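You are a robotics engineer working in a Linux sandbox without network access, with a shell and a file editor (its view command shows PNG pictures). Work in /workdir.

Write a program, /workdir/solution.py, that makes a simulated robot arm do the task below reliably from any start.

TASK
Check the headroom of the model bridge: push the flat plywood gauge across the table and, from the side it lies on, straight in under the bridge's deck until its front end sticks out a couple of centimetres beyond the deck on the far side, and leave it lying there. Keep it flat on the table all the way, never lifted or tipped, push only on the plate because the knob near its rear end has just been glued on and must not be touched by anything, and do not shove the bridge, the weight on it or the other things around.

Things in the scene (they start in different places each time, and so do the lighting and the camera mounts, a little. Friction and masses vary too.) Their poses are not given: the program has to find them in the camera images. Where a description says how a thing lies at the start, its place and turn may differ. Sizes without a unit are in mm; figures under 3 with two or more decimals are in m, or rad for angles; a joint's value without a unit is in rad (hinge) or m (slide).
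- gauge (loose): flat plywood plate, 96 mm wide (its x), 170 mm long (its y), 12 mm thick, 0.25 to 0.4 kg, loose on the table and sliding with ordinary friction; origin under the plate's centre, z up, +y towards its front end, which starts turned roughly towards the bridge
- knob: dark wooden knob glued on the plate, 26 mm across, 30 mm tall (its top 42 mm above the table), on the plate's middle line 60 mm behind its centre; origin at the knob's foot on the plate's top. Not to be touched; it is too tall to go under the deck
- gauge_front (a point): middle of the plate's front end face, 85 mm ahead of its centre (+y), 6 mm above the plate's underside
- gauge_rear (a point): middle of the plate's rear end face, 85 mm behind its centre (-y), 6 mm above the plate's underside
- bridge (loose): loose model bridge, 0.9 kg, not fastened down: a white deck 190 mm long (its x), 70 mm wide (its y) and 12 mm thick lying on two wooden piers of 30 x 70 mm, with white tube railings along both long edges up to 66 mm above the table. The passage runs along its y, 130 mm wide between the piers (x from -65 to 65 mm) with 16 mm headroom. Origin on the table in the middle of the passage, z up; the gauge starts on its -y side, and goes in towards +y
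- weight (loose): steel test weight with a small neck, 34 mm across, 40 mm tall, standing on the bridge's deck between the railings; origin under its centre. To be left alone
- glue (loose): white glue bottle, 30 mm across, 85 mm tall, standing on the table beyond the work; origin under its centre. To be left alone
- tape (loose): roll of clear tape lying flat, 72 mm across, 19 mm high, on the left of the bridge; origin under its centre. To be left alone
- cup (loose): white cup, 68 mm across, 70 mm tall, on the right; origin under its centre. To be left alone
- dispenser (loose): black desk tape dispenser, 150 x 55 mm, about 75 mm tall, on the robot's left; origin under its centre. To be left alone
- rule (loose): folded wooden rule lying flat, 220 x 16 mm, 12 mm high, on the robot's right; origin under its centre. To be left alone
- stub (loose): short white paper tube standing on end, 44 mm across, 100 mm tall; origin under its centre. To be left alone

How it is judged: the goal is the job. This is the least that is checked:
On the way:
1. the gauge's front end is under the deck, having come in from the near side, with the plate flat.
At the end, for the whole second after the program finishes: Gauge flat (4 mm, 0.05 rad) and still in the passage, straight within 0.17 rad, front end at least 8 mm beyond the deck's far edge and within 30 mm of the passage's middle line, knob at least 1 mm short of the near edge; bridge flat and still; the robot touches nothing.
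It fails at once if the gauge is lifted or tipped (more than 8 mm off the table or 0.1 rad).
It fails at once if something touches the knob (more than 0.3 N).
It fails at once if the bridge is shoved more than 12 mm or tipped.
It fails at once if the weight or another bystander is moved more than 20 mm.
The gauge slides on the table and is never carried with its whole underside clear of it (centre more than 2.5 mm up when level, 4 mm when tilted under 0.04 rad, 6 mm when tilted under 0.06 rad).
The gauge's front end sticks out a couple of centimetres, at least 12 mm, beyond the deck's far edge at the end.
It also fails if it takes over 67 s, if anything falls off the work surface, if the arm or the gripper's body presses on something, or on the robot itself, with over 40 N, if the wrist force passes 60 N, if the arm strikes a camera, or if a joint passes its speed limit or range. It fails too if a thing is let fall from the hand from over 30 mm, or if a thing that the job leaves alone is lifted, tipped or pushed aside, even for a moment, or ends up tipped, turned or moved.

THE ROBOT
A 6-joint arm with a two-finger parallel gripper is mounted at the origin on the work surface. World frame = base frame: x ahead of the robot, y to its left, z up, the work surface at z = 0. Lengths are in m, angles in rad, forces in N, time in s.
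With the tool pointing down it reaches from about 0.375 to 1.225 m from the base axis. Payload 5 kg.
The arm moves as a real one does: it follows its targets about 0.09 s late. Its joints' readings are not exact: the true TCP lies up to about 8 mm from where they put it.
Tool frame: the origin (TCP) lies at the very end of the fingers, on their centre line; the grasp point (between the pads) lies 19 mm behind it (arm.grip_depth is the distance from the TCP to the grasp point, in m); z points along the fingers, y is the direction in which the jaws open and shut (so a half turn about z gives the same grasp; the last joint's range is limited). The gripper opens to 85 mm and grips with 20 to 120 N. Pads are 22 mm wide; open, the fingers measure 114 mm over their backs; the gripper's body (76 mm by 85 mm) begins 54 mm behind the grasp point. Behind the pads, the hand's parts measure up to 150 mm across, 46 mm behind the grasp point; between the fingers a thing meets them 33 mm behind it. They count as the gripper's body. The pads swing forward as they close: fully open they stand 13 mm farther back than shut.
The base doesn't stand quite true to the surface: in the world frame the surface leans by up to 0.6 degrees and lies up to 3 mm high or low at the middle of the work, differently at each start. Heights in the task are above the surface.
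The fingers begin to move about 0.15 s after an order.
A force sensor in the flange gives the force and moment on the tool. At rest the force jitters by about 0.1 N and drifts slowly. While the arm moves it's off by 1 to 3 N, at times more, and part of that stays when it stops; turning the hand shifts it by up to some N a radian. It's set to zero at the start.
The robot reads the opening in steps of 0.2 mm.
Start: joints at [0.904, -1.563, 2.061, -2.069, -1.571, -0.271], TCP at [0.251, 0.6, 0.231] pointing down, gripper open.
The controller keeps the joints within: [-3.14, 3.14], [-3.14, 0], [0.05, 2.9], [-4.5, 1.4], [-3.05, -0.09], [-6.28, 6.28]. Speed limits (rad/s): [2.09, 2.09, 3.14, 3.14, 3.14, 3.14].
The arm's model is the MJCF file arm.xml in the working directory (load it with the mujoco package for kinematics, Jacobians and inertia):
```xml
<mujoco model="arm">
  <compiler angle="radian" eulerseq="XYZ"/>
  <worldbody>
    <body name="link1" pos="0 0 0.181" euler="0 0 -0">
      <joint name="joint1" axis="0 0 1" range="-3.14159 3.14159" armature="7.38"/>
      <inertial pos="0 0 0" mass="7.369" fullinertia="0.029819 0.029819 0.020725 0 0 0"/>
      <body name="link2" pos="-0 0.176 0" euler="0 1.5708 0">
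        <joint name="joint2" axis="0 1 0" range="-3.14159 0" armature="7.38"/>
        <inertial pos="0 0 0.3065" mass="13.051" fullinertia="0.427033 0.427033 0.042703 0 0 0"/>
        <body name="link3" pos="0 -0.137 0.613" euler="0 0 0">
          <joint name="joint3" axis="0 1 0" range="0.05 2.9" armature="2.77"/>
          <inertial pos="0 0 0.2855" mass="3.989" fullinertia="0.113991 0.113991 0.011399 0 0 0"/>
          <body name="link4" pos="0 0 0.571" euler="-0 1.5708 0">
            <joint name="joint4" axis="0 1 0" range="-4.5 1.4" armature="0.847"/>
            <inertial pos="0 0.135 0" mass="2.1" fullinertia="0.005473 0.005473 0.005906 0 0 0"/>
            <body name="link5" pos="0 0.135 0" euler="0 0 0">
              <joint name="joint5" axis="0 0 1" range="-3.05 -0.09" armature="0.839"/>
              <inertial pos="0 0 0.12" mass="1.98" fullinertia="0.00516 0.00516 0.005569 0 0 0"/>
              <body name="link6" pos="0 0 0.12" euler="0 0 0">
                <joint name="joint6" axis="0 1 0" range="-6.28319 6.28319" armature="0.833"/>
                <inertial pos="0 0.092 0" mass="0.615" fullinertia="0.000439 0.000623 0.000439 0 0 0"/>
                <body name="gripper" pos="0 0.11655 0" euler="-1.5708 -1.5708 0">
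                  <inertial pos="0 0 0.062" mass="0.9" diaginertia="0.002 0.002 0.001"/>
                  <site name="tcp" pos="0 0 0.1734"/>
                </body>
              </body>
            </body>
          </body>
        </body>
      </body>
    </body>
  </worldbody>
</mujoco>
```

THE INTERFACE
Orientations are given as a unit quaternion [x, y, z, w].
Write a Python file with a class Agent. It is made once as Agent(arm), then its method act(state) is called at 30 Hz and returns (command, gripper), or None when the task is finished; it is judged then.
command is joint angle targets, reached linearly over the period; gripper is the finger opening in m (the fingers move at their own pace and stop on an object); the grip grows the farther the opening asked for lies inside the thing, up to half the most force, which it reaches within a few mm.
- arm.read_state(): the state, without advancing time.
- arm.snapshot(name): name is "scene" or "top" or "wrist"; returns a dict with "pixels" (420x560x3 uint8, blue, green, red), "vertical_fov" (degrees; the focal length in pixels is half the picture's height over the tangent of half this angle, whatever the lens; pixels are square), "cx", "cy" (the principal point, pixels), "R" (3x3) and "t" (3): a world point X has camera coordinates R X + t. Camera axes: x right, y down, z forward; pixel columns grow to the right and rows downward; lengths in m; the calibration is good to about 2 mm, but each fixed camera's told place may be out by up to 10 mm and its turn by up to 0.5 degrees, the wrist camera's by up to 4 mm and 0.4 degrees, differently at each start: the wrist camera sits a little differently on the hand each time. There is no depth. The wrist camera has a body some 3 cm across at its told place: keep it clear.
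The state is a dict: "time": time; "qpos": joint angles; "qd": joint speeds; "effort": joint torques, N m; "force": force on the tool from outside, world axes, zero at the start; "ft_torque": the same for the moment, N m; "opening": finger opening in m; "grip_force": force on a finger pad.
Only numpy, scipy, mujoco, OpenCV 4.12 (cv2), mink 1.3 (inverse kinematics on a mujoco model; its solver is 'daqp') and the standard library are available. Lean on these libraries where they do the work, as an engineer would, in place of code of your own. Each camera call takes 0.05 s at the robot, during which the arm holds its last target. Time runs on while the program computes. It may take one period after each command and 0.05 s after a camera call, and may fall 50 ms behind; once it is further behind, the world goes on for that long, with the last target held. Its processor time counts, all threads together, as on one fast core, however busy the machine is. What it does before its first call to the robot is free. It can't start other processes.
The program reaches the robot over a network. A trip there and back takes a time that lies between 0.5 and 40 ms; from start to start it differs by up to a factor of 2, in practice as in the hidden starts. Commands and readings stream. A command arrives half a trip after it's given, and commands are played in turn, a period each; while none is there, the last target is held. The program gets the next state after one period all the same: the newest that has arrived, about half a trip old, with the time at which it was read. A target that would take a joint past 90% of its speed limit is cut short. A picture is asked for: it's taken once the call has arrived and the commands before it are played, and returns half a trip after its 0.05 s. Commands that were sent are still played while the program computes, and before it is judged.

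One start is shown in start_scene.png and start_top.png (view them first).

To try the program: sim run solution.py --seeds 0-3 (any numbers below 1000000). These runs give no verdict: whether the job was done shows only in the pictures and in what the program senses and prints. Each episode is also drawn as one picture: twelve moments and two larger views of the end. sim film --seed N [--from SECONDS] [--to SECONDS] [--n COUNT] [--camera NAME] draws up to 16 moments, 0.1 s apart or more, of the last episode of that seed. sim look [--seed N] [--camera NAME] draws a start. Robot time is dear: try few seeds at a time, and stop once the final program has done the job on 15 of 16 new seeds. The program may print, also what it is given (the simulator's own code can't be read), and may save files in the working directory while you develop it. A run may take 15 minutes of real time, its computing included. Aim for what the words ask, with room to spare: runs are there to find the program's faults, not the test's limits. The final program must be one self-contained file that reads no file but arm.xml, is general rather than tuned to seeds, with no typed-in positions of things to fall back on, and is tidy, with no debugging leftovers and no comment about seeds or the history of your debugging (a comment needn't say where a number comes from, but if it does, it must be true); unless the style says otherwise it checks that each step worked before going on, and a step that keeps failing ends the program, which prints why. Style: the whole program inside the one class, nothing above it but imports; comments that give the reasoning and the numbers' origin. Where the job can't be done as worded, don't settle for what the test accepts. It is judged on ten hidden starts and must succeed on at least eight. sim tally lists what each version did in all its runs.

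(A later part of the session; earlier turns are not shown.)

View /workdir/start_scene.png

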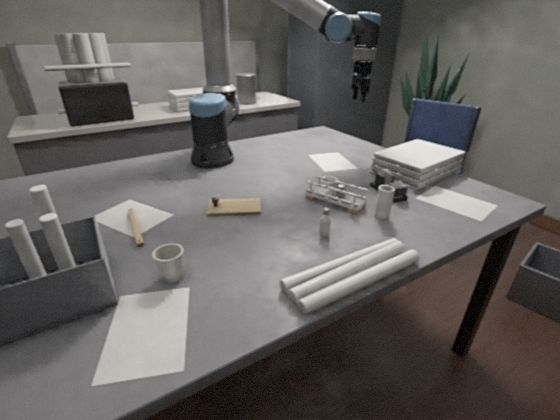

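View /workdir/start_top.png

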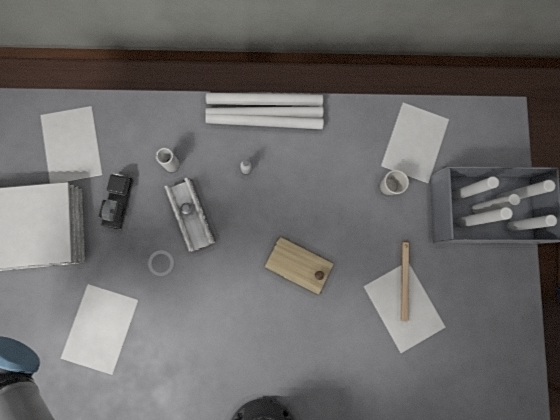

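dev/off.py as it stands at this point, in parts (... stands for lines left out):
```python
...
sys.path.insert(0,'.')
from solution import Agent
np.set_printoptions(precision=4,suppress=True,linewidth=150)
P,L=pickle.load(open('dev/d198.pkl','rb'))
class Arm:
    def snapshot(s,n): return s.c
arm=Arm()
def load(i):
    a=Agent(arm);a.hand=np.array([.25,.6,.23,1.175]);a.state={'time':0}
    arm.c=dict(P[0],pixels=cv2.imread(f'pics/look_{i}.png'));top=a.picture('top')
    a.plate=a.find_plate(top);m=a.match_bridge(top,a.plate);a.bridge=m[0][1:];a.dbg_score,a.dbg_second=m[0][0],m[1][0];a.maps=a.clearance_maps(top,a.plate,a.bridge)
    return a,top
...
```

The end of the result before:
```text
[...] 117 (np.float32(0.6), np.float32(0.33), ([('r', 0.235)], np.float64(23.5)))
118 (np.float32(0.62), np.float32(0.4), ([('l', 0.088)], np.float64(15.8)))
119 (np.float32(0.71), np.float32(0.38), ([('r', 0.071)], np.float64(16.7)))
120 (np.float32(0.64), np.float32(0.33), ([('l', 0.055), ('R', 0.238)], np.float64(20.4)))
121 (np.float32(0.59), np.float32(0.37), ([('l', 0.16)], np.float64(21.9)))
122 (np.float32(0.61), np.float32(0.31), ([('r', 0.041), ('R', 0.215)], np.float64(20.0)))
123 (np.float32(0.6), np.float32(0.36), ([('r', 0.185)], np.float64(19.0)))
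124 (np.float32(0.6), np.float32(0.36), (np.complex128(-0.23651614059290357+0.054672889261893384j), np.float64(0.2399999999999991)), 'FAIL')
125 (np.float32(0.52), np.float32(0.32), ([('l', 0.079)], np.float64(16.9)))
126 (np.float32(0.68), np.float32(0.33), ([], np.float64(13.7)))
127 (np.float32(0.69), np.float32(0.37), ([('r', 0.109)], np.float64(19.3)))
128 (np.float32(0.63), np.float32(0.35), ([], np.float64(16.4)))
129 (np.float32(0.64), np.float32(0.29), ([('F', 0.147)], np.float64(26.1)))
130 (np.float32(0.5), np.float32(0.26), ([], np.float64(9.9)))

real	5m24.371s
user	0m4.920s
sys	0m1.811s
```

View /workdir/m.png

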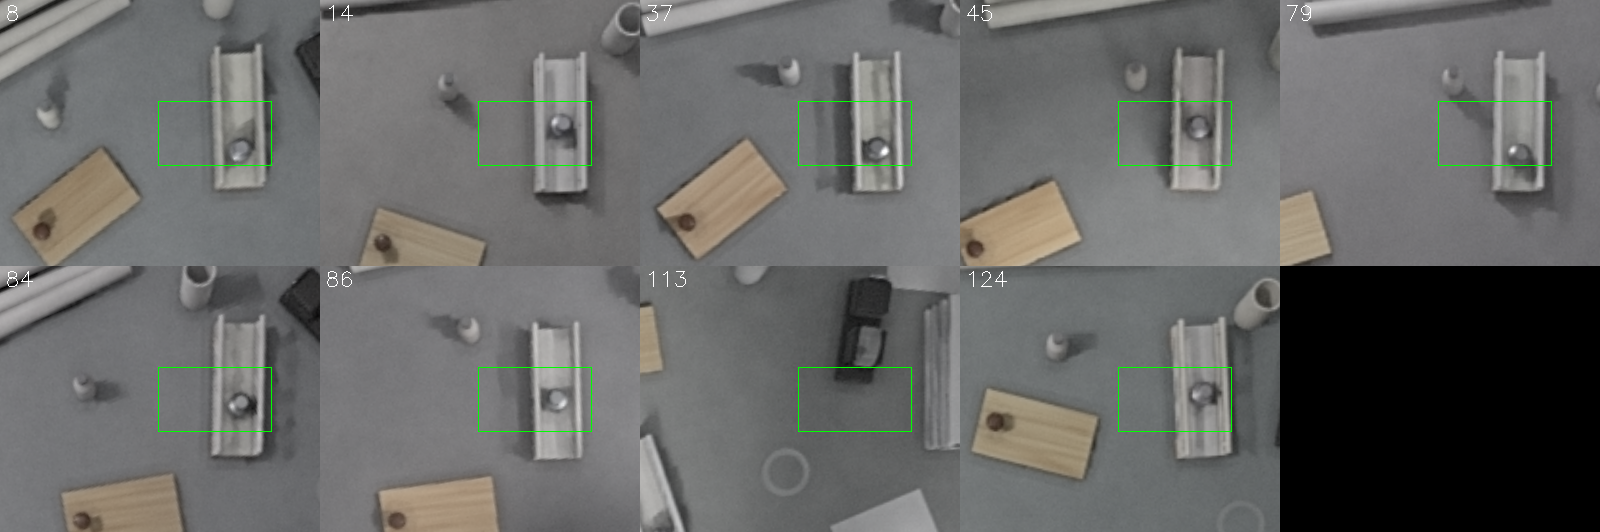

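```bash
cd /workdir; python - <<'E'
s=open('solution.py').read()
def rep(a,b):
    global s
    assert s.count(a)==1,a
    s=s.replace(a,b)
def span(a,b,new):
    global s
    i=s.index(a);j=s.index(b,i) if b else len(s)
    s=s[:i]+new+s[j:]
rep("    strings arcs together (on any face) until a push on the rear face can steer the plate in.","    strings arcs together, on any face, that end with the plate under the bridge.")
span("    # The pushing direction relative","    RATE = 30",'''    # The ways to stand the fingers against the plate. Stances 0 to 3 are in the middle of the rear,
    # right, left and front faces; spread 64 mm, the pads land 9 mm inside the rear corners and 19 mm
    # beside the knob. Stances 4 and 5 are on the rear face, narrower and off centre, which keeps one
    # side of the hand within the plate's width for passing close to a bystander.
    TURN = np.array([0, np.pi / 2, -np.pi / 2, -np.pi, 0, 0])    # push direction less plate heading
    OPENING = np.array([0.064, 0.064, 0.064, 0.064, 0.044, 0.044])
    OFFSET = np.array([0, 0, 0, 0, 0.011, -0.011])
    DEPTH = np.where(np.abs(np.sin(TURN)) > 0.5, HALF_WIDTH, HALF_LENGTH)    # face to plate centre
    BREADTH = HALF_WIDTH + HALF_LENGTH - DEPTH

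    TRAVEL_HEIGHT = 0.135  # the tallest bystander is 100 mm, and heights may be 15 mm out
    LOOK_HEIGHT = 0.045    # close enough for a sharp look, with the tips well above plate and rule
    TIP_HEIGHT = 0.0045    # fingertips above the table: they cover 7.5 mm of the 12 mm edge
    STANDOFF = 0.009       # gap between pads and plate while the hand goes down or up
    STROKE = 0.06          # longest push between two looks; a 1 degree slope makes 1 mm of it

    # Clearance maps cover a square around the passage. The least clearance allows for the 1 to 2 mm
    # by which the plate strays from a plan and for as much again in the maps.
    CELL, MAP_HALF = 0.002, 0.8
    MIN_CLEARANCE, GOOD_CLEARANCE = 0.005, 0.025
    FORBIDDEN = 1000.0     # cost, in seconds, of a plan that breaks a limit

''')
rep("        self.arcs = self.stable_arcs()\n","")
span("        self.touch_z = None","        self.maps = None",'''        self.opening = self.OPENING[0]
        self.touch_z = {}         # by opening: TCP height at which the tips touch the table, less table_z
        self.stance = None        # the stance the fingers are down in
        self.slip = 0j            # how far the hand is from that stance, in the hand's frame
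''')
rep("(joints, self.OPENING)","(joints, float(self.opening))")
span("        # The white bridge is only","        # The camera's mounting error",'''        # The white bridge is only some 25 pixels wide from the top: confirm it from close by.
        for rough_bridge in self.match_bridge(top, rough_plate):
            yield from self.hover(*rough_bridge)
            self.bridge = rough_bridge
            if (yield from self.centre_on_bridge(rough_plate)):
                break
        else:
            raise RuntimeError("could not find the bridge")
        bridge_yaw = self.hand[3]

''')
rep('''        self.maps = self.clearance_maps(top, rough_plate, rough_bridge)
''','''
        standing, lying, doubtful = self.map_bystanders(top, rough_plate, rough_bridge)
        yield from self.locate_bottle(standing, doubtful)
        self.maps = self.clearance_maps(standing, lying, doubtful)

    def centre_on_bridge(self, plate):
        """Measure the bridge from straight above, where an error in height doesn't shift it."""
        self.bridge = self.match_bridge(self.picture("wrist"), plate, near=self.bridge[0])[0]
        yield from self.hover(*self.bridge)
        return (yield from self.measure_bridge())

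    def locate_bottle(self, standing, doubtful):
        """The glue bottle may stand within millimetres of the way in, which the top camera is too
        coarse for. If a small blot lies there, look at it from above and redraw it exactly."""
        count, labels, stats, _ = cv2.connectedComponentsWithStats(
            cv2.dilate((standing | doubtful).astype(np.uint8), np.ones((5, 5))))
        grid = self.map_grid()
        lane = (grid.real > -0.36) & (grid.real < -self.DECK_HALF_WIDTH) & (np.abs(grid.imag) < 0.11)
        # With its shadow the bottle covers 6 to 60 square centimetres.
        areas = stats[:, cv2.CC_STAT_AREA] * self.CELL ** 2
        blots = [label for label in np.unique(labels[lane]) if 6e-4 < areas[label] < 60e-4]
        for label in sorted(blots, key=lambda label: -areas[label])[:2]:
            blot = labels == label
            core = blot & standing if (blot & standing).any() else blot
            place = self.in_world((grid[core].mean(), 0))[0]
            for search in (0.05, 0.01):
                yield from self.hover(place, self.bridge[1])
                place = self.find_bottle(self.picture("wrist"), place, search)
                if place is None:
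                    break
            else:
                distance = np.abs(grid - self.in_passage((place, 0))[0])
                # Its image from the top reaches 45 mm from its foot; the rest of the blot is shadow.
                standing &= ~blot | (distance > 0.055)
                doubtful &= ~blot | (distance > 0.1)
                standing |= distance <= self.BOTTLE_RADIUS
                return
''')
rep("    PAD_HALF_WIDTH = 0.011\n","    BOTTLE_RADIUS, BOTTLE_HEIGHT = 0.015, 0.085\n    PAD_HALF_WIDTH = 0.011\n")
span("    def bring_in","    def inspect",'''    def bring_in(self):
        """Plan and push until a plan has been carried through."""
        while not (yield from self.carry_out(self.plan())):
            pass
        yield from self.withdraw()

    def carry_out(self, plan):
        """Follow a plan stroke by stroke. False if the plate strays so far that it needs a new one."""
        stances, places, headings = plan
        for leg, stance in enumerate(stances):
            start, end = (self.in_world((places[k], headings[k])) for k in (leg, leg + 1))
            travel, turn = self.arc_between(start, end)
            strokes = int(np.ceil(abs(travel) / self.STROKE))
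            for stroke in range(strokes):
                if self.state["time"] > self.TIME_LIMIT:
                    raise RuntimeError("out of time")
                # A hand that has crept along the face would soon slip off a corner.
                if stance != self.stance or abs(self.slip) > 0.006:
                    yield from self.withdraw()
                    yield from self.approach(stance)
                if self.strayed_from(self.along_arc(start, travel, turn, stroke / strokes)):
                    return False
                yield from self.push(self.along_arc(start, travel, turn, (stroke + 1) / strokes))
        return not self.strayed_from(end)

    def strayed_from(self, pose):
        return abs(self.plate[0] - pose[0]) > 0.004 or abs(self.plate[1] - pose[1]) > 0.035

''')
rep('''        yield from self.measure_bridge()
        yield from self.measure_plate()
        place, heading = self.in_passage()
''','''        if not (yield from self.measure_bridge()):
            raise RuntimeError("the bridge is no longer seen where it stood")
        yield from self.measure_plate()
        place, heading = self.in_passage(self.plate)
''')
span("    def approach","    def touch_table",'''    def approach(self, stance):
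        """Put the fingertips down just short of a face."""
        self.opening = self.OPENING[stance]
        place, yaw = self.hand_at(self.plate, stance, self.STANDOFF)
        yield from self.move(place, self.TRAVEL_HEIGHT, yaw)
        yield from self.hold(4)
        if abs(self.state["opening"] - self.opening) > 0.002:
            yield from self.hold(15)
            if abs(self.state["opening"] - self.opening) > 0.002:
                raise RuntimeError("the fingers did not take the opening asked for")
        yield from self.move(place, self.table_z + self.LOOK_HEIGHT, yaw, speed=0.2, guarded=True)
        yield from self.measure_plate()
        place, yaw = self.hand_at(self.plate, stance, self.STANDOFF)
        if self.opening not in self.touch_z:
            yield from self.touch_table(place, yaw)
        yield from self.move(place, self.push_height(), yaw, speed=0.1, guarded=True)
        yield from self.measure_plate()
        self.stance, self.slip = stance, 0j

''')
rep("by feeling for the table once.","by feeling for the table.")
rep("self.touch_z = self.hand[2]","self.touch_z[self.opening] = self.hand[2]")
rep("self.table_z + self.touch_z +","self.table_z + self.touch_z[self.opening] +")
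span("    def push(self","    def withdraw",'''    def push(self, target):
        """Take the plate along the arc to a world pose, and measure where it really went."""
        poses = self.along_arc(self.plate, *self.arc_between(self.plate, target), np.linspace(0, 1, 11))
        places, yaws = self.hand_at(poses, self.stance)
        places = places + self.slip * np.exp(1j * yaws)
        # Close the standoff first, so that the arc starts with both pads on the plate.
        if abs(places[0] - complex(*self.hand[:2])) > 0.003:
            yield from self.move(places[0], self.push_height(), yaws[0], speed=0.04, guarded=True)
        path = np.c_[places.real, places.imag, np.full(len(yaws), self.push_height()), yaws]
        # What is left between the hand and the path's start is blended out along the stroke.
        path += np.linspace(1, 0, len(path))[:, None] * (self.hand - path[0])
        # From 0.08 m/s a sliding plate would stop within about 1 mm, so it stays on the pads.
        yield from self.follow(path, speed=0.08, guarded=True)
        self.plate = target
        yield from self.measure_plate()
        place, yaw = self.hand_at(self.plate, self.stance)
        self.slip = (complex(*self.hand[:2]) - place) * np.exp(-1j * yaw)

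''')
rep("        if self.face is not None:\n            place -=","        if self.stance is not None:\n            place -=")
rep("            self.face = None\n","            self.stance = None\n")
span("    def in_passage","    # ------------------------------------------------------------------ pictures",'''    def in_passage(self, pose):
        origin, heading = self.bridge
        return (pose[0] - origin) * np.exp(-1j * heading), pose[1] - heading

    def in_world(self, pose):
        origin, heading = self.bridge
        return origin + pose[0] * np.exp(1j * heading), pose[1] + heading

    def hand_at(self, plate, stance, gap=0.0):
        """The hand's pose for a stance at the plate."""
        yaw = plate[1] + self.TURN[stance]
        reach = self.DEPTH[stance] + self.PAD_HALF_WIDTH + gap
        return plate[0] + (1j * self.OFFSET[stance] - reach) * np.exp(1j * yaw), yaw

    def along_arc(self, pose, travel, turn, share=1.0):
        """The pose after a share of a steady motion: `travel` in the plate's own frame, and `turn`."""
        angle = share * turn
        chord = share * travel * np.sinc(angle / (2 * np.pi))
        return pose[0] + chord * np.exp(1j * (pose[1] + angle / 2)), pose[1] + angle

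    def arc_between(self, start, end):
        """The travel and turn of the one steady motion from one pose to another."""
        turn = end[1] - start[1]
        return (end[0] - start[0]) * np.exp(-1j * (start[1] + turn / 2)) / np.sinc(turn / (2 * np.pi)), turn

    def strain(self, stance, travel, turn):
        """How hard an arc is on the line contact; up to 1 the plate stays on both pads.

        With the table's friction at the four corners, the hardest case for turning, the push
        needed must act 4 mm or more inside the pads and lean no more than a friction coefficient
        of 0.3 allows. In a trial the plate still followed at 9 rad/m and a lean of about 0.35.
        """
        depth, breadth = self.DEPTH[stance], self.BREADTH[stance]
        corners = np.array([a * depth + 1j * b * breadth for a in (-1, 1) for b in (-1, 1)])
        friction = np.exp(1j * np.angle(travel * np.exp(-1j * self.TURN[stance]) + 1j * turn * corners))
        force = friction.sum(0)
        ahead = np.maximum(force.real, 1e-3)
        acts_at = -((corners + depth).conj() * friction).imag.sum(0) / ahead
        strain = np.maximum(np.abs(acts_at - self.OFFSET[stance]) / (self.OPENING[stance] / 2 - 0.004),
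                            np.abs(force.imag) / ahead / 0.3)
        return np.where(force.real > 1, np.minimum(strain, 5), 5)

    def clearance(self, kind, pose, stance=0):
        """Least distance from the "plate", "tips" or "hand" to what it can hit; negative inside."""
        field, outlines = self.maps[kind]
        centres = np.asarray((pose[0] + self.MAP_HALF * (1 + 1j)) / self.CELL + (0.5 + 0.5j), np.complex64)
        turns = np.asarray(np.exp(1j * pose[1]) / self.CELL, np.complex64)
        cells = centres[..., None] + turns[..., None] * outlines[stance]
        return field.take(cells.imag.astype(np.int32) * len(field) + cells.real.astype(np.int32),
                          mode="clip").min(-1)

    def plan_cost(self, stances, places, headings, checks):
        """Seconds that plans take, with penalties for tight spots and hard arcs.

        The arrays have a row per leg or waypoint and a column per plan. Clearances are checked at
        `checks` poses along each leg. Broken limits cost by degree, so a search can mend them.
        """
        starts = places[:-1], headings[:-1]
        travel, turn = self.arc_between(starts, (places[1:], headings[1:]))
        strain = self.strain(stances, travel, turn)
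        before = np.vstack([np.full(stances.shape[1], -1 if self.stance is None else self.stance), stances[:-1]])
        # A new stance takes about 5 s, a look 0.5 s, and pushing averages 0.04 m/s.
        cost = (5.0 * (stances != before) + 0.5 + np.abs(travel) / 0.04 + 2 * strain ** 4).sum(0)
        cost += (places[-1].imag / 0.005) ** 2 + (headings[-1] / 0.03) ** 2    # end straight and central
        breach = (np.maximum(strain - 1, 0) + np.maximum(1 - np.abs(travel) / 0.008, 0)).sum(0)
        breach += np.maximum(np.abs(headings[-1]) / 0.1 - 1, 0)
        if checks:
            plates = self.along_arc(starts, travel, turn, np.linspace(0, 1, checks)[:, None, None])
            hands = tuple(np.concatenate([first[None], rest]) for first, rest in zip(
                self.hand_at(starts, stances, self.STANDOFF), self.hand_at(plates, stances)))
            # A plate that already lies close to something may move, but no closer.
            credit = max(0.0, self.MIN_CLEARANCE + self.CELL
                         - self.clearance("plate", self.in_passage(self.plate)))
            room = np.array([self.clearance("plate", plates) .min(0) + credit,
                             self.clearance("tips", hands, stances).min(0),
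                             self.clearance("hand", hands, stances).min(0)])
            tight = np.maximum(self.GOOD_CLEARANCE - room, 0) / (self.GOOD_CLEARANCE - self.MIN_CLEARANCE)
            cost += 15 * (np.minimum(tight, 1) ** 3).max(1).sum(0) + 2 * np.minimum(tight, 1).sum((0, 1))
            breach += 2 * np.maximum(tight - 1, 0).sum((0, 1))
            breach += np.maximum(self.MIN_REACH - np.abs(self.in_world(hands)[0]).min(0), 0).sum(0) / 0.01
            # The plate must not go round the bridge.
            breach += np.maximum(plates[0].real.max((0, 1)) - self.GOAL - 0.002, 0) / 0.01
        return cost + np.where(breach > 0, self.FORBIDDEN + 200 * breach, 0)

    def random_plans(self, legs, joint, count=12000):
        """Random arcs out from the plate and back from the goal, with leg `joint` joining them."""
        rng = self.rng
        stances = rng.integers(0, len(self.TURN), (legs, count))
        stances[-1] = rng.choice(np.flatnonzero(self.TURN == 0), count)
        for leg in range(legs - 2, -1, -1):
            stances[leg] = np.where(rng.random(count) < 0.3, stances[leg + 1], stances[leg])
        length = 0.01 + 0.2 * rng.random((legs, count)) ** 1.5
        # Curvature that shifts the push by 20 mm, on top of that which the drift's friction gives.
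        drift, shift = rng.uniform(-1, 1, (2, legs, count)) * np.array([0.25, 0.02])[:, None, None]
        gentle = np.r_[np.ones((legs - 1, count)), rng.random((1, count))]    # the passage is narrow
        depth = self.DEPTH[stances]
        travel = length * (1 + 1j * drift * gentle) * np.exp(1j * self.TURN[stances])
        turn = -length * gentle * (drift / depth + (shift + self.OFFSET[stances] / 2) / depth ** 2)
        places, headings = np.empty((legs + 1, count), complex), np.empty((legs + 1, count))
        places[0], headings[0] = self.in_passage(self.plate)
        places[-1], headings[-1] = self.GOAL + 1j * rng.normal(0, 0.002, count), rng.normal(0, 0.03, count)
        for k in range(joint):
            places[k + 1], headings[k + 1] = self.along_arc((places[k], headings[k]), travel[k], turn[k])
        for k in range(legs - 1, joint, -1):
            places[k], headings[k] = self.along_arc((places[k + 1], headings[k + 1]), travel[k], turn[k], -1)
        return stances, places, headings

    def improved(self, plan, rounds=16, tries=40):
        """A plan's cost and the plan, after shaking its waypoints and keeping what helps."""
        stances, places, headings = plan
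        shape = (len(places), tries)
        for _ in range(rounds):
            size = 0.015 * 0.04 ** self.rng.random(tries) * (self.rng.random(shape) < 0.6)
            size[0] = size[:, 0] = 0    # the start stays, and so does one copy of the plan
            x, y, angle = size * self.rng.normal(size=(3, *shape))
            x[-1] = 0
            shaken = places[:, None] + x + 1j * y, headings[:, None] + 5 * angle
            costs = self.plan_cost(np.repeat(stances[:, None], tries, 1), *shaken, checks=24)
            places, headings = (values[:, costs.argmin()] for values in shaken)
        return self.plan_cost(stances[:, None], places[:, None], headings[:, None], checks=100)[0], (
            stances, places, headings)

    def plan(self):
        """Stances and waypoints (passage frame) from the plate to the goal."""
        best_cost, best = np.inf, None
        # Easy starts are settled by the first search; each further one takes about 2 s.
        for lengths, good_enough in (((1, 2, 3), 35), ((3, 4), 60), ((3, 4), self.FORBIDDEN), ((4, 5), 0)):
            leaders = {}
            for legs in lengths:
                for joint in range(max(legs - 3, 0), legs):
                    plans = self.random_plans(legs, joint)
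                    costs = self.plan_cost(*plans, checks=0)
                    # Check the quickest, and as many others, as the quick ones may all be blocked.
                    order = np.argsort(costs)[:max((costs < self.FORBIDDEN).sum(), 20)]
                    keep = np.r_[order[:150], self.rng.permutation(order[150:])[:150]]
                    plans = [values[:, keep] for values in plans]
                    for k, cost in enumerate(self.plan_cost(*plans, checks=12)):
                        key = tuple(plans[0][:, k])
                        if cost < leaders.get(key, (np.inf,))[0]:
                            leaders[key] = cost, [values[:, k] for values in plans]
            found = [self.improved(plan, rounds=6) for _, plan in sorted(leaders.values(), key=self.first)[:8]]
            found = [self.improved(plan) for _, plan in sorted(found, key=self.first)[:3]]
            best_cost, best = min(found + [(best_cost, best)], key=self.first)
            if best_cost < good_enough:
                break
        self.dbg_cost = best_cost
        if best_cost >= self.FORBIDDEN:
            raise RuntimeError("found no way to push the gauge in without touching other things")
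        return best

    def first(self, items):
        return items[0]

'''.replace(") .min",").min"))
rep("min(found, key=lambda item: item[0])","min(found, key=self.first)")
rep("The three best (score, place, heading) for","The three best poses for")
rep('''        # The gauge starts turned roughly towards the bridge: within 1.2 rad is ample.
''','''        # The gauge starts turned roughly towards the bridge, so nothing behind it is searched.
''')
rep("np.angle(seen_from_plate)) < 1.2)","np.angle(seen_from_plate)) < 1.7)")
rep("(scores.flat[best], places.flat[best], headings.flat[best])","(places.flat[best], headings.flat[best])")
rep('''and the ends of the deck."""''','''and the ends of the deck.
        False if they are not there."""''')
rep('''                self.bridge = pose
                return
''','''                self.bridge = pose
                return True
''')
rep('''        raise RuntimeError("the wrist camera cannot make out the bridge's edges")''',"        return False")
span("    def clearance_maps(self, top","        pixels, projection = top\n        grey = cv2.Gauss",'''    def find_bottle(self, view, near, search):
        self.dbg_near = near
        return near

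    def map_grid(self):
        axis = np.linspace(-self.MAP_HALF, self.MAP_HALF, round(2 * self.MAP_HALF / self.CELL) + 1)
        return axis[None] + 1j * axis[:, None]

    def map_bystanders(self, top, plate, bridge):
        """Masks, in the passage frame, of standing things, of the flat rule, and of doubtful marks.
        `plate` and `bridge` are their poses as the top camera saw them."""
''')
span("        size = round(2 * self.MAP_HALF",None,'''        grid = self.map_grid()
        corner = self.in_world((grid[0, 0], 0))[0] + plate[0] - self.plate[0]
        # The passage and the goal beyond it are taken to be free: marks there are the bridge's own
        # outline, or the blurred edge of a thing farther off.
        free = ((grid.real > -0.06) & (grid.real < self.DECK_HALF_WIDTH + self.STICK_OUT + 0.015)
                & (np.abs(grid.imag) < 0.08))

        def laid(mask, *heights):
            return ~free & np.any([self.plan_view(mask, projection, z, corner, self.CELL, grid.shape,
                                                  self.bridge[1]) for z in heights], axis=0)

        # How high a mark is isn't known, so it is laid down both at the table and half way up.
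        return (laid(cleaned(things & (others > 0)), 0.0, 0.04), laid(wood & others, self.THICKNESS),
                laid(cleaned(marks & (others & unshaded > 0)), 0.0))

    def clearance_maps(self, standing, lying, doubtful):
        """For the plate, the fingertips and the hand: a distance field to what they must avoid,
        and points that outline them in each stance."""
        def distance(mask):
            outside, inside = (cv2.distanceTransform(m.astype(np.uint8), cv2.DIST_L2, 5) for m in (~mask, mask))
            return (outside - inside) * self.CELL

        def filled(half_x, half_y, count_x, count_y):
            return (np.linspace(-half_x, half_x, count_x)[:, None]
                    + 1j * np.linspace(-half_y, half_y, count_y)).ravel()

        grid = self.map_grid()
        slack = self.CELL / 2    # so that a side between two cells takes the nearer one
        deck = (np.abs(grid.real) < self.DECK_HALF_WIDTH + slack) & (np.abs(grid.imag) < self.DECK_HALF_SPAN)
        piers = deck & (np.abs(grid.imag) > self.HALF_PASSAGE - 1.5 * slack)
        # Doubtful marks never forbid a push, but passing over them costs like a tight spot.
        doubt = np.maximum(distance(doubtful), 0) + self.MIN_CLEARANCE + 0.003
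        low = np.minimum(distance(standing | lying | piers), doubt)
        tall = np.minimum(distance(standing | deck), doubt)

        plate = filled(self.HALF_LENGTH, self.HALF_WIDTH, 16, 8)
        plate = plate[(np.abs(plate.real) == self.HALF_LENGTH) | (np.abs(plate.imag) == self.HALF_WIDTH)]
        tips = [filled(self.PAD_HALF_WIDTH, opening / 2 + 0.010, 2, 5) for opening in self.OPENING]
        # The finger links, about 40 mm thick, span 150 mm when open to 85 mm and close in with the
        # pads (2 mm are added for their slant). Above them comes the 76 x 85 mm body.
        hand = [np.r_[filled(0.020, 0.077 + (opening - 0.085) / 2, 3, 7), filled(0.038, 0.043, 2, 5)]
                for opening in self.OPENING]
        return {kind: (field, np.array(outlines, np.complex64)) for kind, field, outlines in
                (("plate", low, [plate]), ("tips", low, tips), ("hand", tall, hand))}
''')
open('solution.py','w').write(s)
E
cat > dev/off.py <<'E'
import sys,pickle,cv2,numpy as np,time
sys.path.insert(0,'.')
from solution import Agent
np.set_printoptions(precision=3,suppress=True,linewidth=170,legacy='1.25')
P,L=pickle.load(open('dev/d198.pkl','rb'))
class Arm:
    def snapshot(s,n): return s.c
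arm=Arm()
# hand-read bottle feet (pixels in the lane crops), standing in for the wrist look
G={8:(47,118),14:(447-320,94),37:(789-640,75),45:(1135-960,80),79:(1453-1280,85),84:(82,390-266),86:(469-320,333-266),124:(1057-960,350-266)}
def load(i):
    a=Agent(arm);a.hand=np.array([.25,.6,.23,1.175]);a.state={'time':0}
    arm.c=dict(P[0],pixels=cv2.imread(f'pics/look_{i}.png'));top=a.picture('top')
    a.plate=a.find_plate(top);a.bridge=a.match_bridge(top,a.plate)[0];st,ly,db=a.map_bystanders(top,a.plate,a.bridge)
    a.looks=0
    def hov(*x): a.looks+=1; return iter(())
    a.hover=hov
    a.find_bottle=lambda v,n,s: a.in_world((complex(*G[i-1])*.0015-.35-.2j,0))[0] if i-1 in G else None
    list(a.locate_bottle(st,db));a.maps=a.clearance_maps(st,ly,db)
    return a,top
def f(i):
    a,top=load(i);t=time.process_time()
    im=a.plan_view(top[0],top[1],0,a.in_world((-.55-.25j,0))[0],.002,(330,250),a.bridge[1]).astype('u1')
    D=a.maps['plate'][0][275:525,125:455];im[D<0]=(0,0,255);cv2.putText(im,str(i-1),(5,20),0,.7,(255,255,255))
    try: S,p,h=a.plan()
    except RuntimeError as e: return i,('FAIL',a.dbg_cost),im,999
    t=time.process_time()-t;px=lambda z:np.c_[(z.real+.55)/.002,(z.imag+.25)/.002].round().astype('i4');room=[];strain=[]
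    for k,s in enumerate(S):
        arc=a.arc_between((p[k],h[k]),(p[k+1],h[k+1]));q=a.along_arc((p[k],h[k]),*arc,np.linspace(0,1,100));H=a.hand_at(q,s)
        room.append([a.clearance('plate',q).min(),a.clearance('tips',H,s).min(),a.clearance('hand',H,s).min()]);strain.append(float(a.strain(s,*arc)))
        for j in (0,50,99):
            cv2.polylines(im,[px(q[0][j]+np.exp(1j*q[1][j])*np.array([.085+.048j,.085-.048j,-.085-.048j,-.085+.048j]))],True,(0,255,0))
            cv2.polylines(im,[px(H[0][j]+np.exp(1j*H[1][j])*np.array([1j,-1j])*(.0345+a.OPENING[s]/2))],True,(255,0,0),2)
    return i,(S,round(a.dbg_cost,1),'cpu',round(t,1),'looks',a.looks,np.min(room,0)*1e3,round(max(strain),2),round(p[-1].imag*1e3,1),round(h[-1],3)),im,a.dbg_cost
if __name__=='__main__':
    from multiprocessing import Pool
    R=Pool(4).map(f,[1,2,3,4,5,6]+list(range(8,132)))
    for r in R: print(r[0]-1,*r[1])
    I=[r[2] for r in sorted(R,key=lambda r:-r[3])[:20]]
    cv2.imwrite('m.png',np.vstack([np.hstack(I[k:k+5]) for k in range(0,len(I),5)]))
E
OMP_NUM_THREADS=1 python dev/off.py
```

View /workdir/m.png

```text
0 [4 4 4] 32.0 cpu 0.8 looks 0 [14.788 24.    13.6  ] 0.69 -0.5 -0.004
1 [0 0] 22.9 cpu 0.9 looks 1 [ 9.994 42.757 16.788] 0.99 0.1 -0.0
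2 [4 4] 21.9 cpu 0.7 looks 2 [15.181 44.788 18.788] 0.72 -0.6 0.003
3 [4 4] 14.8 cpu 0.7 looks 0 [15.981 82.332 52.   ] 0.54 -0.8 -0.001
4 [4] 20.2 cpu 0.6 looks 1 [14.    55.938 29.194] 0.6 -0.2 0.002
5 [1 0] 18.0 cpu 0.6 looks 0 [15.981 70.301 45.144] 0.38 0.3 0.001
7 [3 0 0] 36.1 cpu 1.8 looks 2 [13.181 36.    15.194] 0.9 0.4 0.007
8 [5 5] 19.7 cpu 0.8 looks 0 [10.788 47.6   21.194] 0.61 0.0 -0.005
9 [0 0 0] 22.2 cpu 0.6 looks 0 [12.394 82.332 52.   ] 0.72 -0.1 0.002
10 [2 0] 33.5 cpu 0.6 looks 0 [12.  16.4 10. ] 0.58 2.2 -0.011
11 [0 0] 18.9 cpu 0.6 looks 0 [11.588 82.726 52.   ] 0.86 -1.2 -0.001
12 [0] 13.5 cpu 0.6 looks 0 [14.    82.332 52.   ] 0.16 0.1 0.0
13 [0 0] 24.5 cpu 0.7 looks 2 [10.788 76.301 50.332] 0.95 -1.5 0.002
14 [2 2 4] 37.7 cpu 1.8 looks 2 [11.588 36.363 10.394] 0.94 3.2 -0.05
15 [1 1 5] 25.6 cpu 0.7 looks 0 [14.    36.363 23.981] 0.47 -0.1 -0.001
16 [1 4] 21.9 cpu 0.7 looks 0 [16.    71.55  44.757] 0.66 -0.3 -0.001
17 [2 5] 20.6 cpu 0.8 looks 1 [16.    77.569 52.   ] 0.53 0.1 0.001
18 [0 0] 14.3 cpu 0.7 looks 0 [16.    82.332 52.   ] 0.36 0.0 -0.0
19 [1 0] 23.2 cpu 0.8 looks 0 [14.    82.332 52.   ] 0.46 1.0 0.001
20 [2 0] 17.9 cpu 0.8 looks 0 [16. 66. 40.] 0.28 -0.2 -0.001
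21 [1 0] 23.7 cpu 0.7 looks 1 [16.    82.332 52.   ] 0.54 0.1 0.002
22 [2 5 5 5] 35.7 cpu 1.6 looks 2 [12.    20.794  8.   ] 0.49 -0.3 -0.008
23 [4] 14.2 cpu 0.5 looks 1 [15.981 84.332 52.   ] 0.75 -0.5 0.002
24 [2 0] 18.8 cpu 0.6 looks 0 [15.981 66.    42.   ] 0.37 -0.3 0.001
25 [1 0] 23.0 cpu 0.8 looks 0 [16.    49.544 29.194] 0.44 0.1 -0.001
26 [2 2 0] 34.4 cpu 0.9 looks 0 [ 8.    16.    15.194] 0.22 0.0 -0.001
27 [0 0] 24.0 cpu 0.8 looks 0 [10.788 49.957 24.8  ] 0.67 1.1 0.001
28 [0 0] 16.5 cpu 0.7 looks 0 [16.    82.332 52.   ] 0.54 0.0 -0.001
29 [0 0] 24.1 cpu 0.6 looks 2 [12.788 47.181 22.388] 0.49 -0.1 0.001
30 [2 0] 21.2 cpu 0.7 looks 0 [15.981 82.332 52.   ] 0.55 -0.4 0.001
31 [1 0] 19.7 cpu 0.7 looks 0 [16.    82.332 52.   ] 0.4 0.3 -0.001
32 [0 0] 21.5 cpu 0.7 looks 0 [10.788 75.157 50.   ] 0.66 -1.3 -0.002
33 [0 0] 19.7 cpu 0.7 looks 1 [10.788 76.763 52.   ] 0.54 0.7 0.001
34 [0 0] 14.0 cpu 0.6 looks 0 [16.    82.332 52.   ] 0.16 0.1 -0.0
35 [2 5] 25.5 cpu 0.8 looks 0 [14.    51.969 46.394] 0.6 0.0 -0.001
36 [5 1 4] 43.9 cpu 1.9 looks 1 [ 8.  36.  10.8] 0.53 0.5 0.0
37 [4 4] 17.7 cpu 0.9 looks 2 [14.394 52.    26.394] 0.93 -0.8 -0.002
38 [1 0] 17.3 cpu 0.9 looks 0 [16.    69.575 41.969] 0.28 0.4 -0.001
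39 [2 4] 20.4 cpu 0.6 looks 1 [15.981 50.394 26.   ] 0.59 -0.8 0.0
40 [4 4] 13.2 cpu 0.6 looks 1 [16.    82.332 52.   ] 0.51 -0.6 -0.003
41 [1 0] 17.4 cpu 0.5 looks 0 [16.    72.    47.969] 0.28 0.1 0.001
42 [0 0 0] 23.0 cpu 0.7 looks 1 [12.788 55.6   30.788] 0.83 0.6 -0.003
43 [1 0] 18.1 cpu 0.7 looks 1 [16.    71.594 47.988] 0.41 0.4 0.0
44 [0 0 0] 20.8 cpu 0.8 looks 2 [14.    50.757 28.394] 0.47 0.2 -0.001
45 [2 5 5] 43.5 cpu 1.8 looks 2 [ 8.   37.95 14.  ] 0.66 6.5 -0.029
46 [4 4 4] 24.1 cpu 0.6 looks 0 [16. 26. 10.] 0.58 -0.6 -0.004
47 [2 0] 52.8 cpu 1.3 looks 2 [8.788 8.    8.   ] 0.91 2.4 0.002
48 [0 0] 15.1 cpu 0.5 looks 1 [15.981 56.388 33.6  ] 0.52 0.1 -0.002
49 [5 5] 16.3 cpu 0.5 looks 1 [16.    48.    22.394] 0.65 -0.8 0.006
50 [4 4 4] 20.0 cpu 0.7 looks 1 [16.    82.332 52.   ] 0.7 -0.4 -0.002
51 [0 0 0] 33.2 cpu 0.7 looks 2 [16. 22.  8.] 0.53 0.0 0.001
52 [1 5] 24.2 cpu 0.6 looks 0 [16. 82. 52.] 0.44 0.4 -0.001
53 [4 4] 15.2 cpu 0.6 looks 0 [15.181 82.332 52.   ] 0.82 -0.7 -0.002
54 [2 5] 45.1 cpu 2.1 looks 1 [ 8.    22.388  8.   ] 0.54 0.5 -0.0
55 [5 5] 19.6 cpu 0.9 looks 1 [12.    49.957 23.594] 0.57 0.4 -0.003
56 [3 4] 24.2 cpu 0.7 looks 0 [16.    39.15  32.788] 0.86 -0.0 0.002
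57 [4 4] 14.3 cpu 0.6 looks 1 [14.788 81.938 52.   ] 0.65 0.2 -0.001
58 [5 5] 18.1 cpu 0.6 looks 1 [13.181 82.332 52.   ] 0.62 1.0 0.0
59 [1 4] 46.2 cpu 1.5 looks 1 [ 8.    21.181  8.   ] 0.6 1.4 -0.002
60 [5 5] 15.2 cpu 0.6 looks 0 [15.181 82.332 52.   ] 0.92 0.4 0.0
61 [2 5] 18.3 cpu 0.6 looks 2 [16. 72. 48.] 0.48 0.8 -0.001
62 [4 4 4] 24.9 cpu 0.7 looks 1 [12.    38.757 13.6  ] 0.77 -2.6 -0.01
63 [0 0] 40.0 cpu 1.7 looks 2 [ 8.788 14.394  8.   ] 0.85 1.2 0.002
64 [5 5] 20.9 cpu 0.6 looks 2 [14. 38. 14.] 0.42 0.5 0.001
65 [1 0] 19.6 cpu 0.8 looks 0 [16.    82.332 52.   ] 0.48 0.1 -0.0
66 [1 0] 16.9 cpu 0.5 looks 0 [16. 66. 42.] 0.33 -0.1 -0.001
67 [4 4] 12.9 cpu 0.5 looks 1 [14.788 84.332 52.   ] 0.58 -0.9 0.001
68 [0 0] 17.5 cpu 0.6 looks 0 [12.788 82.332 52.   ] 0.5 0.3 0.001
69 [5 5] 21.0 cpu 0.6 looks 0 [12.788 71.926 48.363] 0.96 2.5 -0.002
70 [1 0] 19.2 cpu 0.6 looks 0 [16.    82.332 52.   ] 0.44 0.0 -0.0
71 [1 5 5] 25.3 cpu 0.6 looks 1 [16.    33.575 52.   ] 0.51 0.7 0.003
72 [0 0] 19.1 cpu 0.6 looks 1 [10.788 69.119 43.15 ] 0.63 -0.4 -0.0
73 [2 0] 21.3 cpu 0.9 looks 0 [16.    82.332 52.   ] 0.44 -0.2 0.001
74 [0 0] 17.8 cpu 0.9 looks 1 [11.588 79.163 52.   ] 0.84 0.2 -0.0
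75 [1 4] 35.9 cpu 1.9 looks 0 [16. 16.  8.] 0.48 -0.4 -0.001
76 [0 0] 24.5 cpu 0.8 looks 0 [14.    39.963 15.194] 0.89 0.0 -0.002
77 [4] 14.9 cpu 0.7 looks 0 [14.    83.938 52.   ] 0.38 0.7 0.001
78 [3 0 0] 27.1 cpu 0.8 looks 1 [16.    48.363 22.388] 0.66 -0.1 -0.0
79 [4 4] 41.6 cpu 1.9 looks 2 [11.588 20.394  8.   ] 0.93 -0.1 -0.017
80 [2 4] 22.0 cpu 0.6 looks 0 [15.981 58.788 34.   ] 0.57 -0.7 -0.0
81 [0 0] 18.2 cpu 0.7 looks 0 [16.   43.55 52.  ] 0.55 0.1 -0.0
82 [0 0] 26.1 cpu 0.9 looks 0 [11.2   40.757 15.194] 0.99 0.4 0.005
83 [5 2 5] 32.8 cpu 0.7 looks 1 [16.    53.544 26.394] 0.62 0.7 0.002
84 [4 2 4] 51.2 cpu 1.5 looks 2 [ 6.    35.194  9.994] 0.99 -2.3 -0.05
85 [1 4] 22.6 cpu 0.6 looks 0 [16.    84.332 52.   ] 0.52 -0.3 0.0
86 [2 4 4] 21.6 cpu 0.7 looks 2 [15.981 64.    40.   ] 0.5 -0.8 -0.002
87 [1 0] 25.2 cpu 0.6 looks 1 [16.    47.15  23.175] 0.43 0.3 0.003
88 [0 0] 21.5 cpu 0.7 looks 1 [12.    49.15  23.981] 0.99 0.2 -0.001
89 [1 0] 21.4 cpu 0.7 looks 0 [15.981 80.295 52.   ] 0.56 -0.1 -0.001
90 [0 0] 15.7 cpu 0.6 looks 0 [15.981 82.332 52.   ] 0.38 0.0 -0.001
91 [1 0] 21.7 cpu 0.9 looks 1 [15.981 58.369 37.563] 0.5 0.4 0.001
92 [2 0] 20.2 cpu 0.8 looks 1 [16.    59.969 31.969] 0.64 -0.1 0.0
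93 [0 0] 16.0 cpu 0.8 looks 1 [16.    72.    46.394] 0.34 0.0 0.001
94 [2 0] 21.5 cpu 0.8 looks 0 [14.    82.332 52.   ] 0.44 -0.4 0.0
95 [3 0 0] 27.1 cpu 0.8 looks 1 [14.    49.544 23.981] 0.69 -0.1 -0.001
96 [0 0 0] 22.6 cpu 0.6 looks 1 [12.788 78.775 52.   ] 0.79 0.3 -0.0
97 [1 0] 20.5 cpu 0.6 looks 1 [16.    67.919 42.763] 0.39 -0.3 -0.0
98 [0 0] 17.8 cpu 0.8 looks 0 [13.181 82.332 52.   ] 0.3 0.4 -0.001
99 [2 5] 20.9 cpu 0.6 looks 2 [15.981 76.363 52.   ] 0.45 -0.3 0.0
100 [3 4 4] 34.1 cpu 0.9 looks 1 [12.    36.363 10.8  ] 0.88 -1.0 -0.018
101 [3 1 4] 39.6 cpu 1.5 looks 1 [12.394 49.15  23.981] 0.73 -2.3 -0.001
102 [0 0] 14.5 cpu 0.7 looks 0 [14.    82.332 52.   ] 0.52 -0.1 0.001
103 [4 4] 19.6 cpu 0.6 looks 0 [16. 56. 30.] 0.42 -0.2 0.001
104 [4 1 0] 28.9 cpu 0.6 looks 0 [16.    53.181 29.581] 0.56 0.1 -0.002
105 [0 0 0] 18.5 cpu 0.7 looks 1 [14.    48.757 24.   ] 0.7 0.4 0.003
106 [2 0] 19.8 cpu 0.7 looks 1 [15.981 64.    40.   ] 0.55 -0.3 -0.002
107 [4 4] 14.9 cpu 0.6 looks 0 [16.    49.575 35.15 ] 0.46 -0.4 -0.002
108 [1 5] 50.0 cpu 1.5 looks 1 [ 8.    20.788  8.   ] 0.89 0.4 0.0
109 [1 0] 21.8 cpu 0.9 looks 0 [16.    82.332 52.   ] 0.47 0.1 0.001
110 [2 5] 24.3 cpu 0.8 looks 0 [15.981 68.788 43.575] 0.68 0.4 -0.001
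111 [0 0] 16.2 cpu 0.8 looks 0 [15.981 82.332 52.   ] 0.29 -0.1 -0.002
112 [4 4 4] 30.2 cpu 0.8 looks 2 [12.394 26.    10.   ] 0.56 -1.5 -0.002
113 FAIL 1932.534814044082
114 [1 0] 26.5 cpu 0.6 looks 1 [16.    44.    16.394] 0.51 -0.1 0.0
115 [0 0] 18.1 cpu 0.5 looks 2 [15.181 46.757 20.394] 0.67 0.1 -0.002
116 [0 0] 16.3 cpu 0.6 looks 1 [16.    82.332 52.   ] 0.38 0.1 0.001
117 [0 0 0] 24.4 cpu 0.6 looks 0 [11.588 53.963 30.788] 0.67 1.3 -0.007
118 [2 4] 40.7 cpu 1.5 looks 1 [16.  8.  8.] 0.49 -0.6 -0.0
119 [1 0] 19.2 cpu 0.6 looks 0 [15.981 82.332 52.   ] 0.4 -0.0 -0.0
120 [0 0 0] 20.9 cpu 0.6 looks 1 [13.181 53.938 27.969] 0.77 -0.1 -0.008
121 [3 4 4] 32.9 cpu 0.6 looks 1 [10.788 42.    19.588] 0.9 -3.9 -0.005
122 [1 0] 22.8 cpu 0.6 looks 2 [16.    52.394 26.394] 0.34 -0.2 0.002
123 [1 0] 22.7 cpu 0.6 looks 1 [15.981 79.163 52.   ] 0.53 0.3 -0.001
124 [2 4 4] 21.5 cpu 0.6 looks 2 [15.981 44.788 19.575] 0.67 -0.7 0.001
125 [2 0] 19.3 cpu 0.5 looks 1 [16.    82.332 52.   ] 0.53 -0.2 0.001
126 [0 0] 15.6 cpu 0.6 looks 1 [16.    54.    34.363] 0.29 -0.0 0.0
127 [0 0 0] 19.2 cpu 0.6 looks 0 [13.181 82.332 52.   ] 0.66 -0.4 -0.002
128 [0 0] 18.7 cpu 0.6 looks 0 [16.   81.15 52.  ] 0.2 0.1 0.0
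129 [0 1 5] 29.1 cpu 0.6 looks 0 [16.    50.757 24.   ] 0.56 0.1 0.002
130 [0] 12.5 cpu 0.5 looks 1 [15.981 66.326 41.169] 0.18 0.8 -0.02
```

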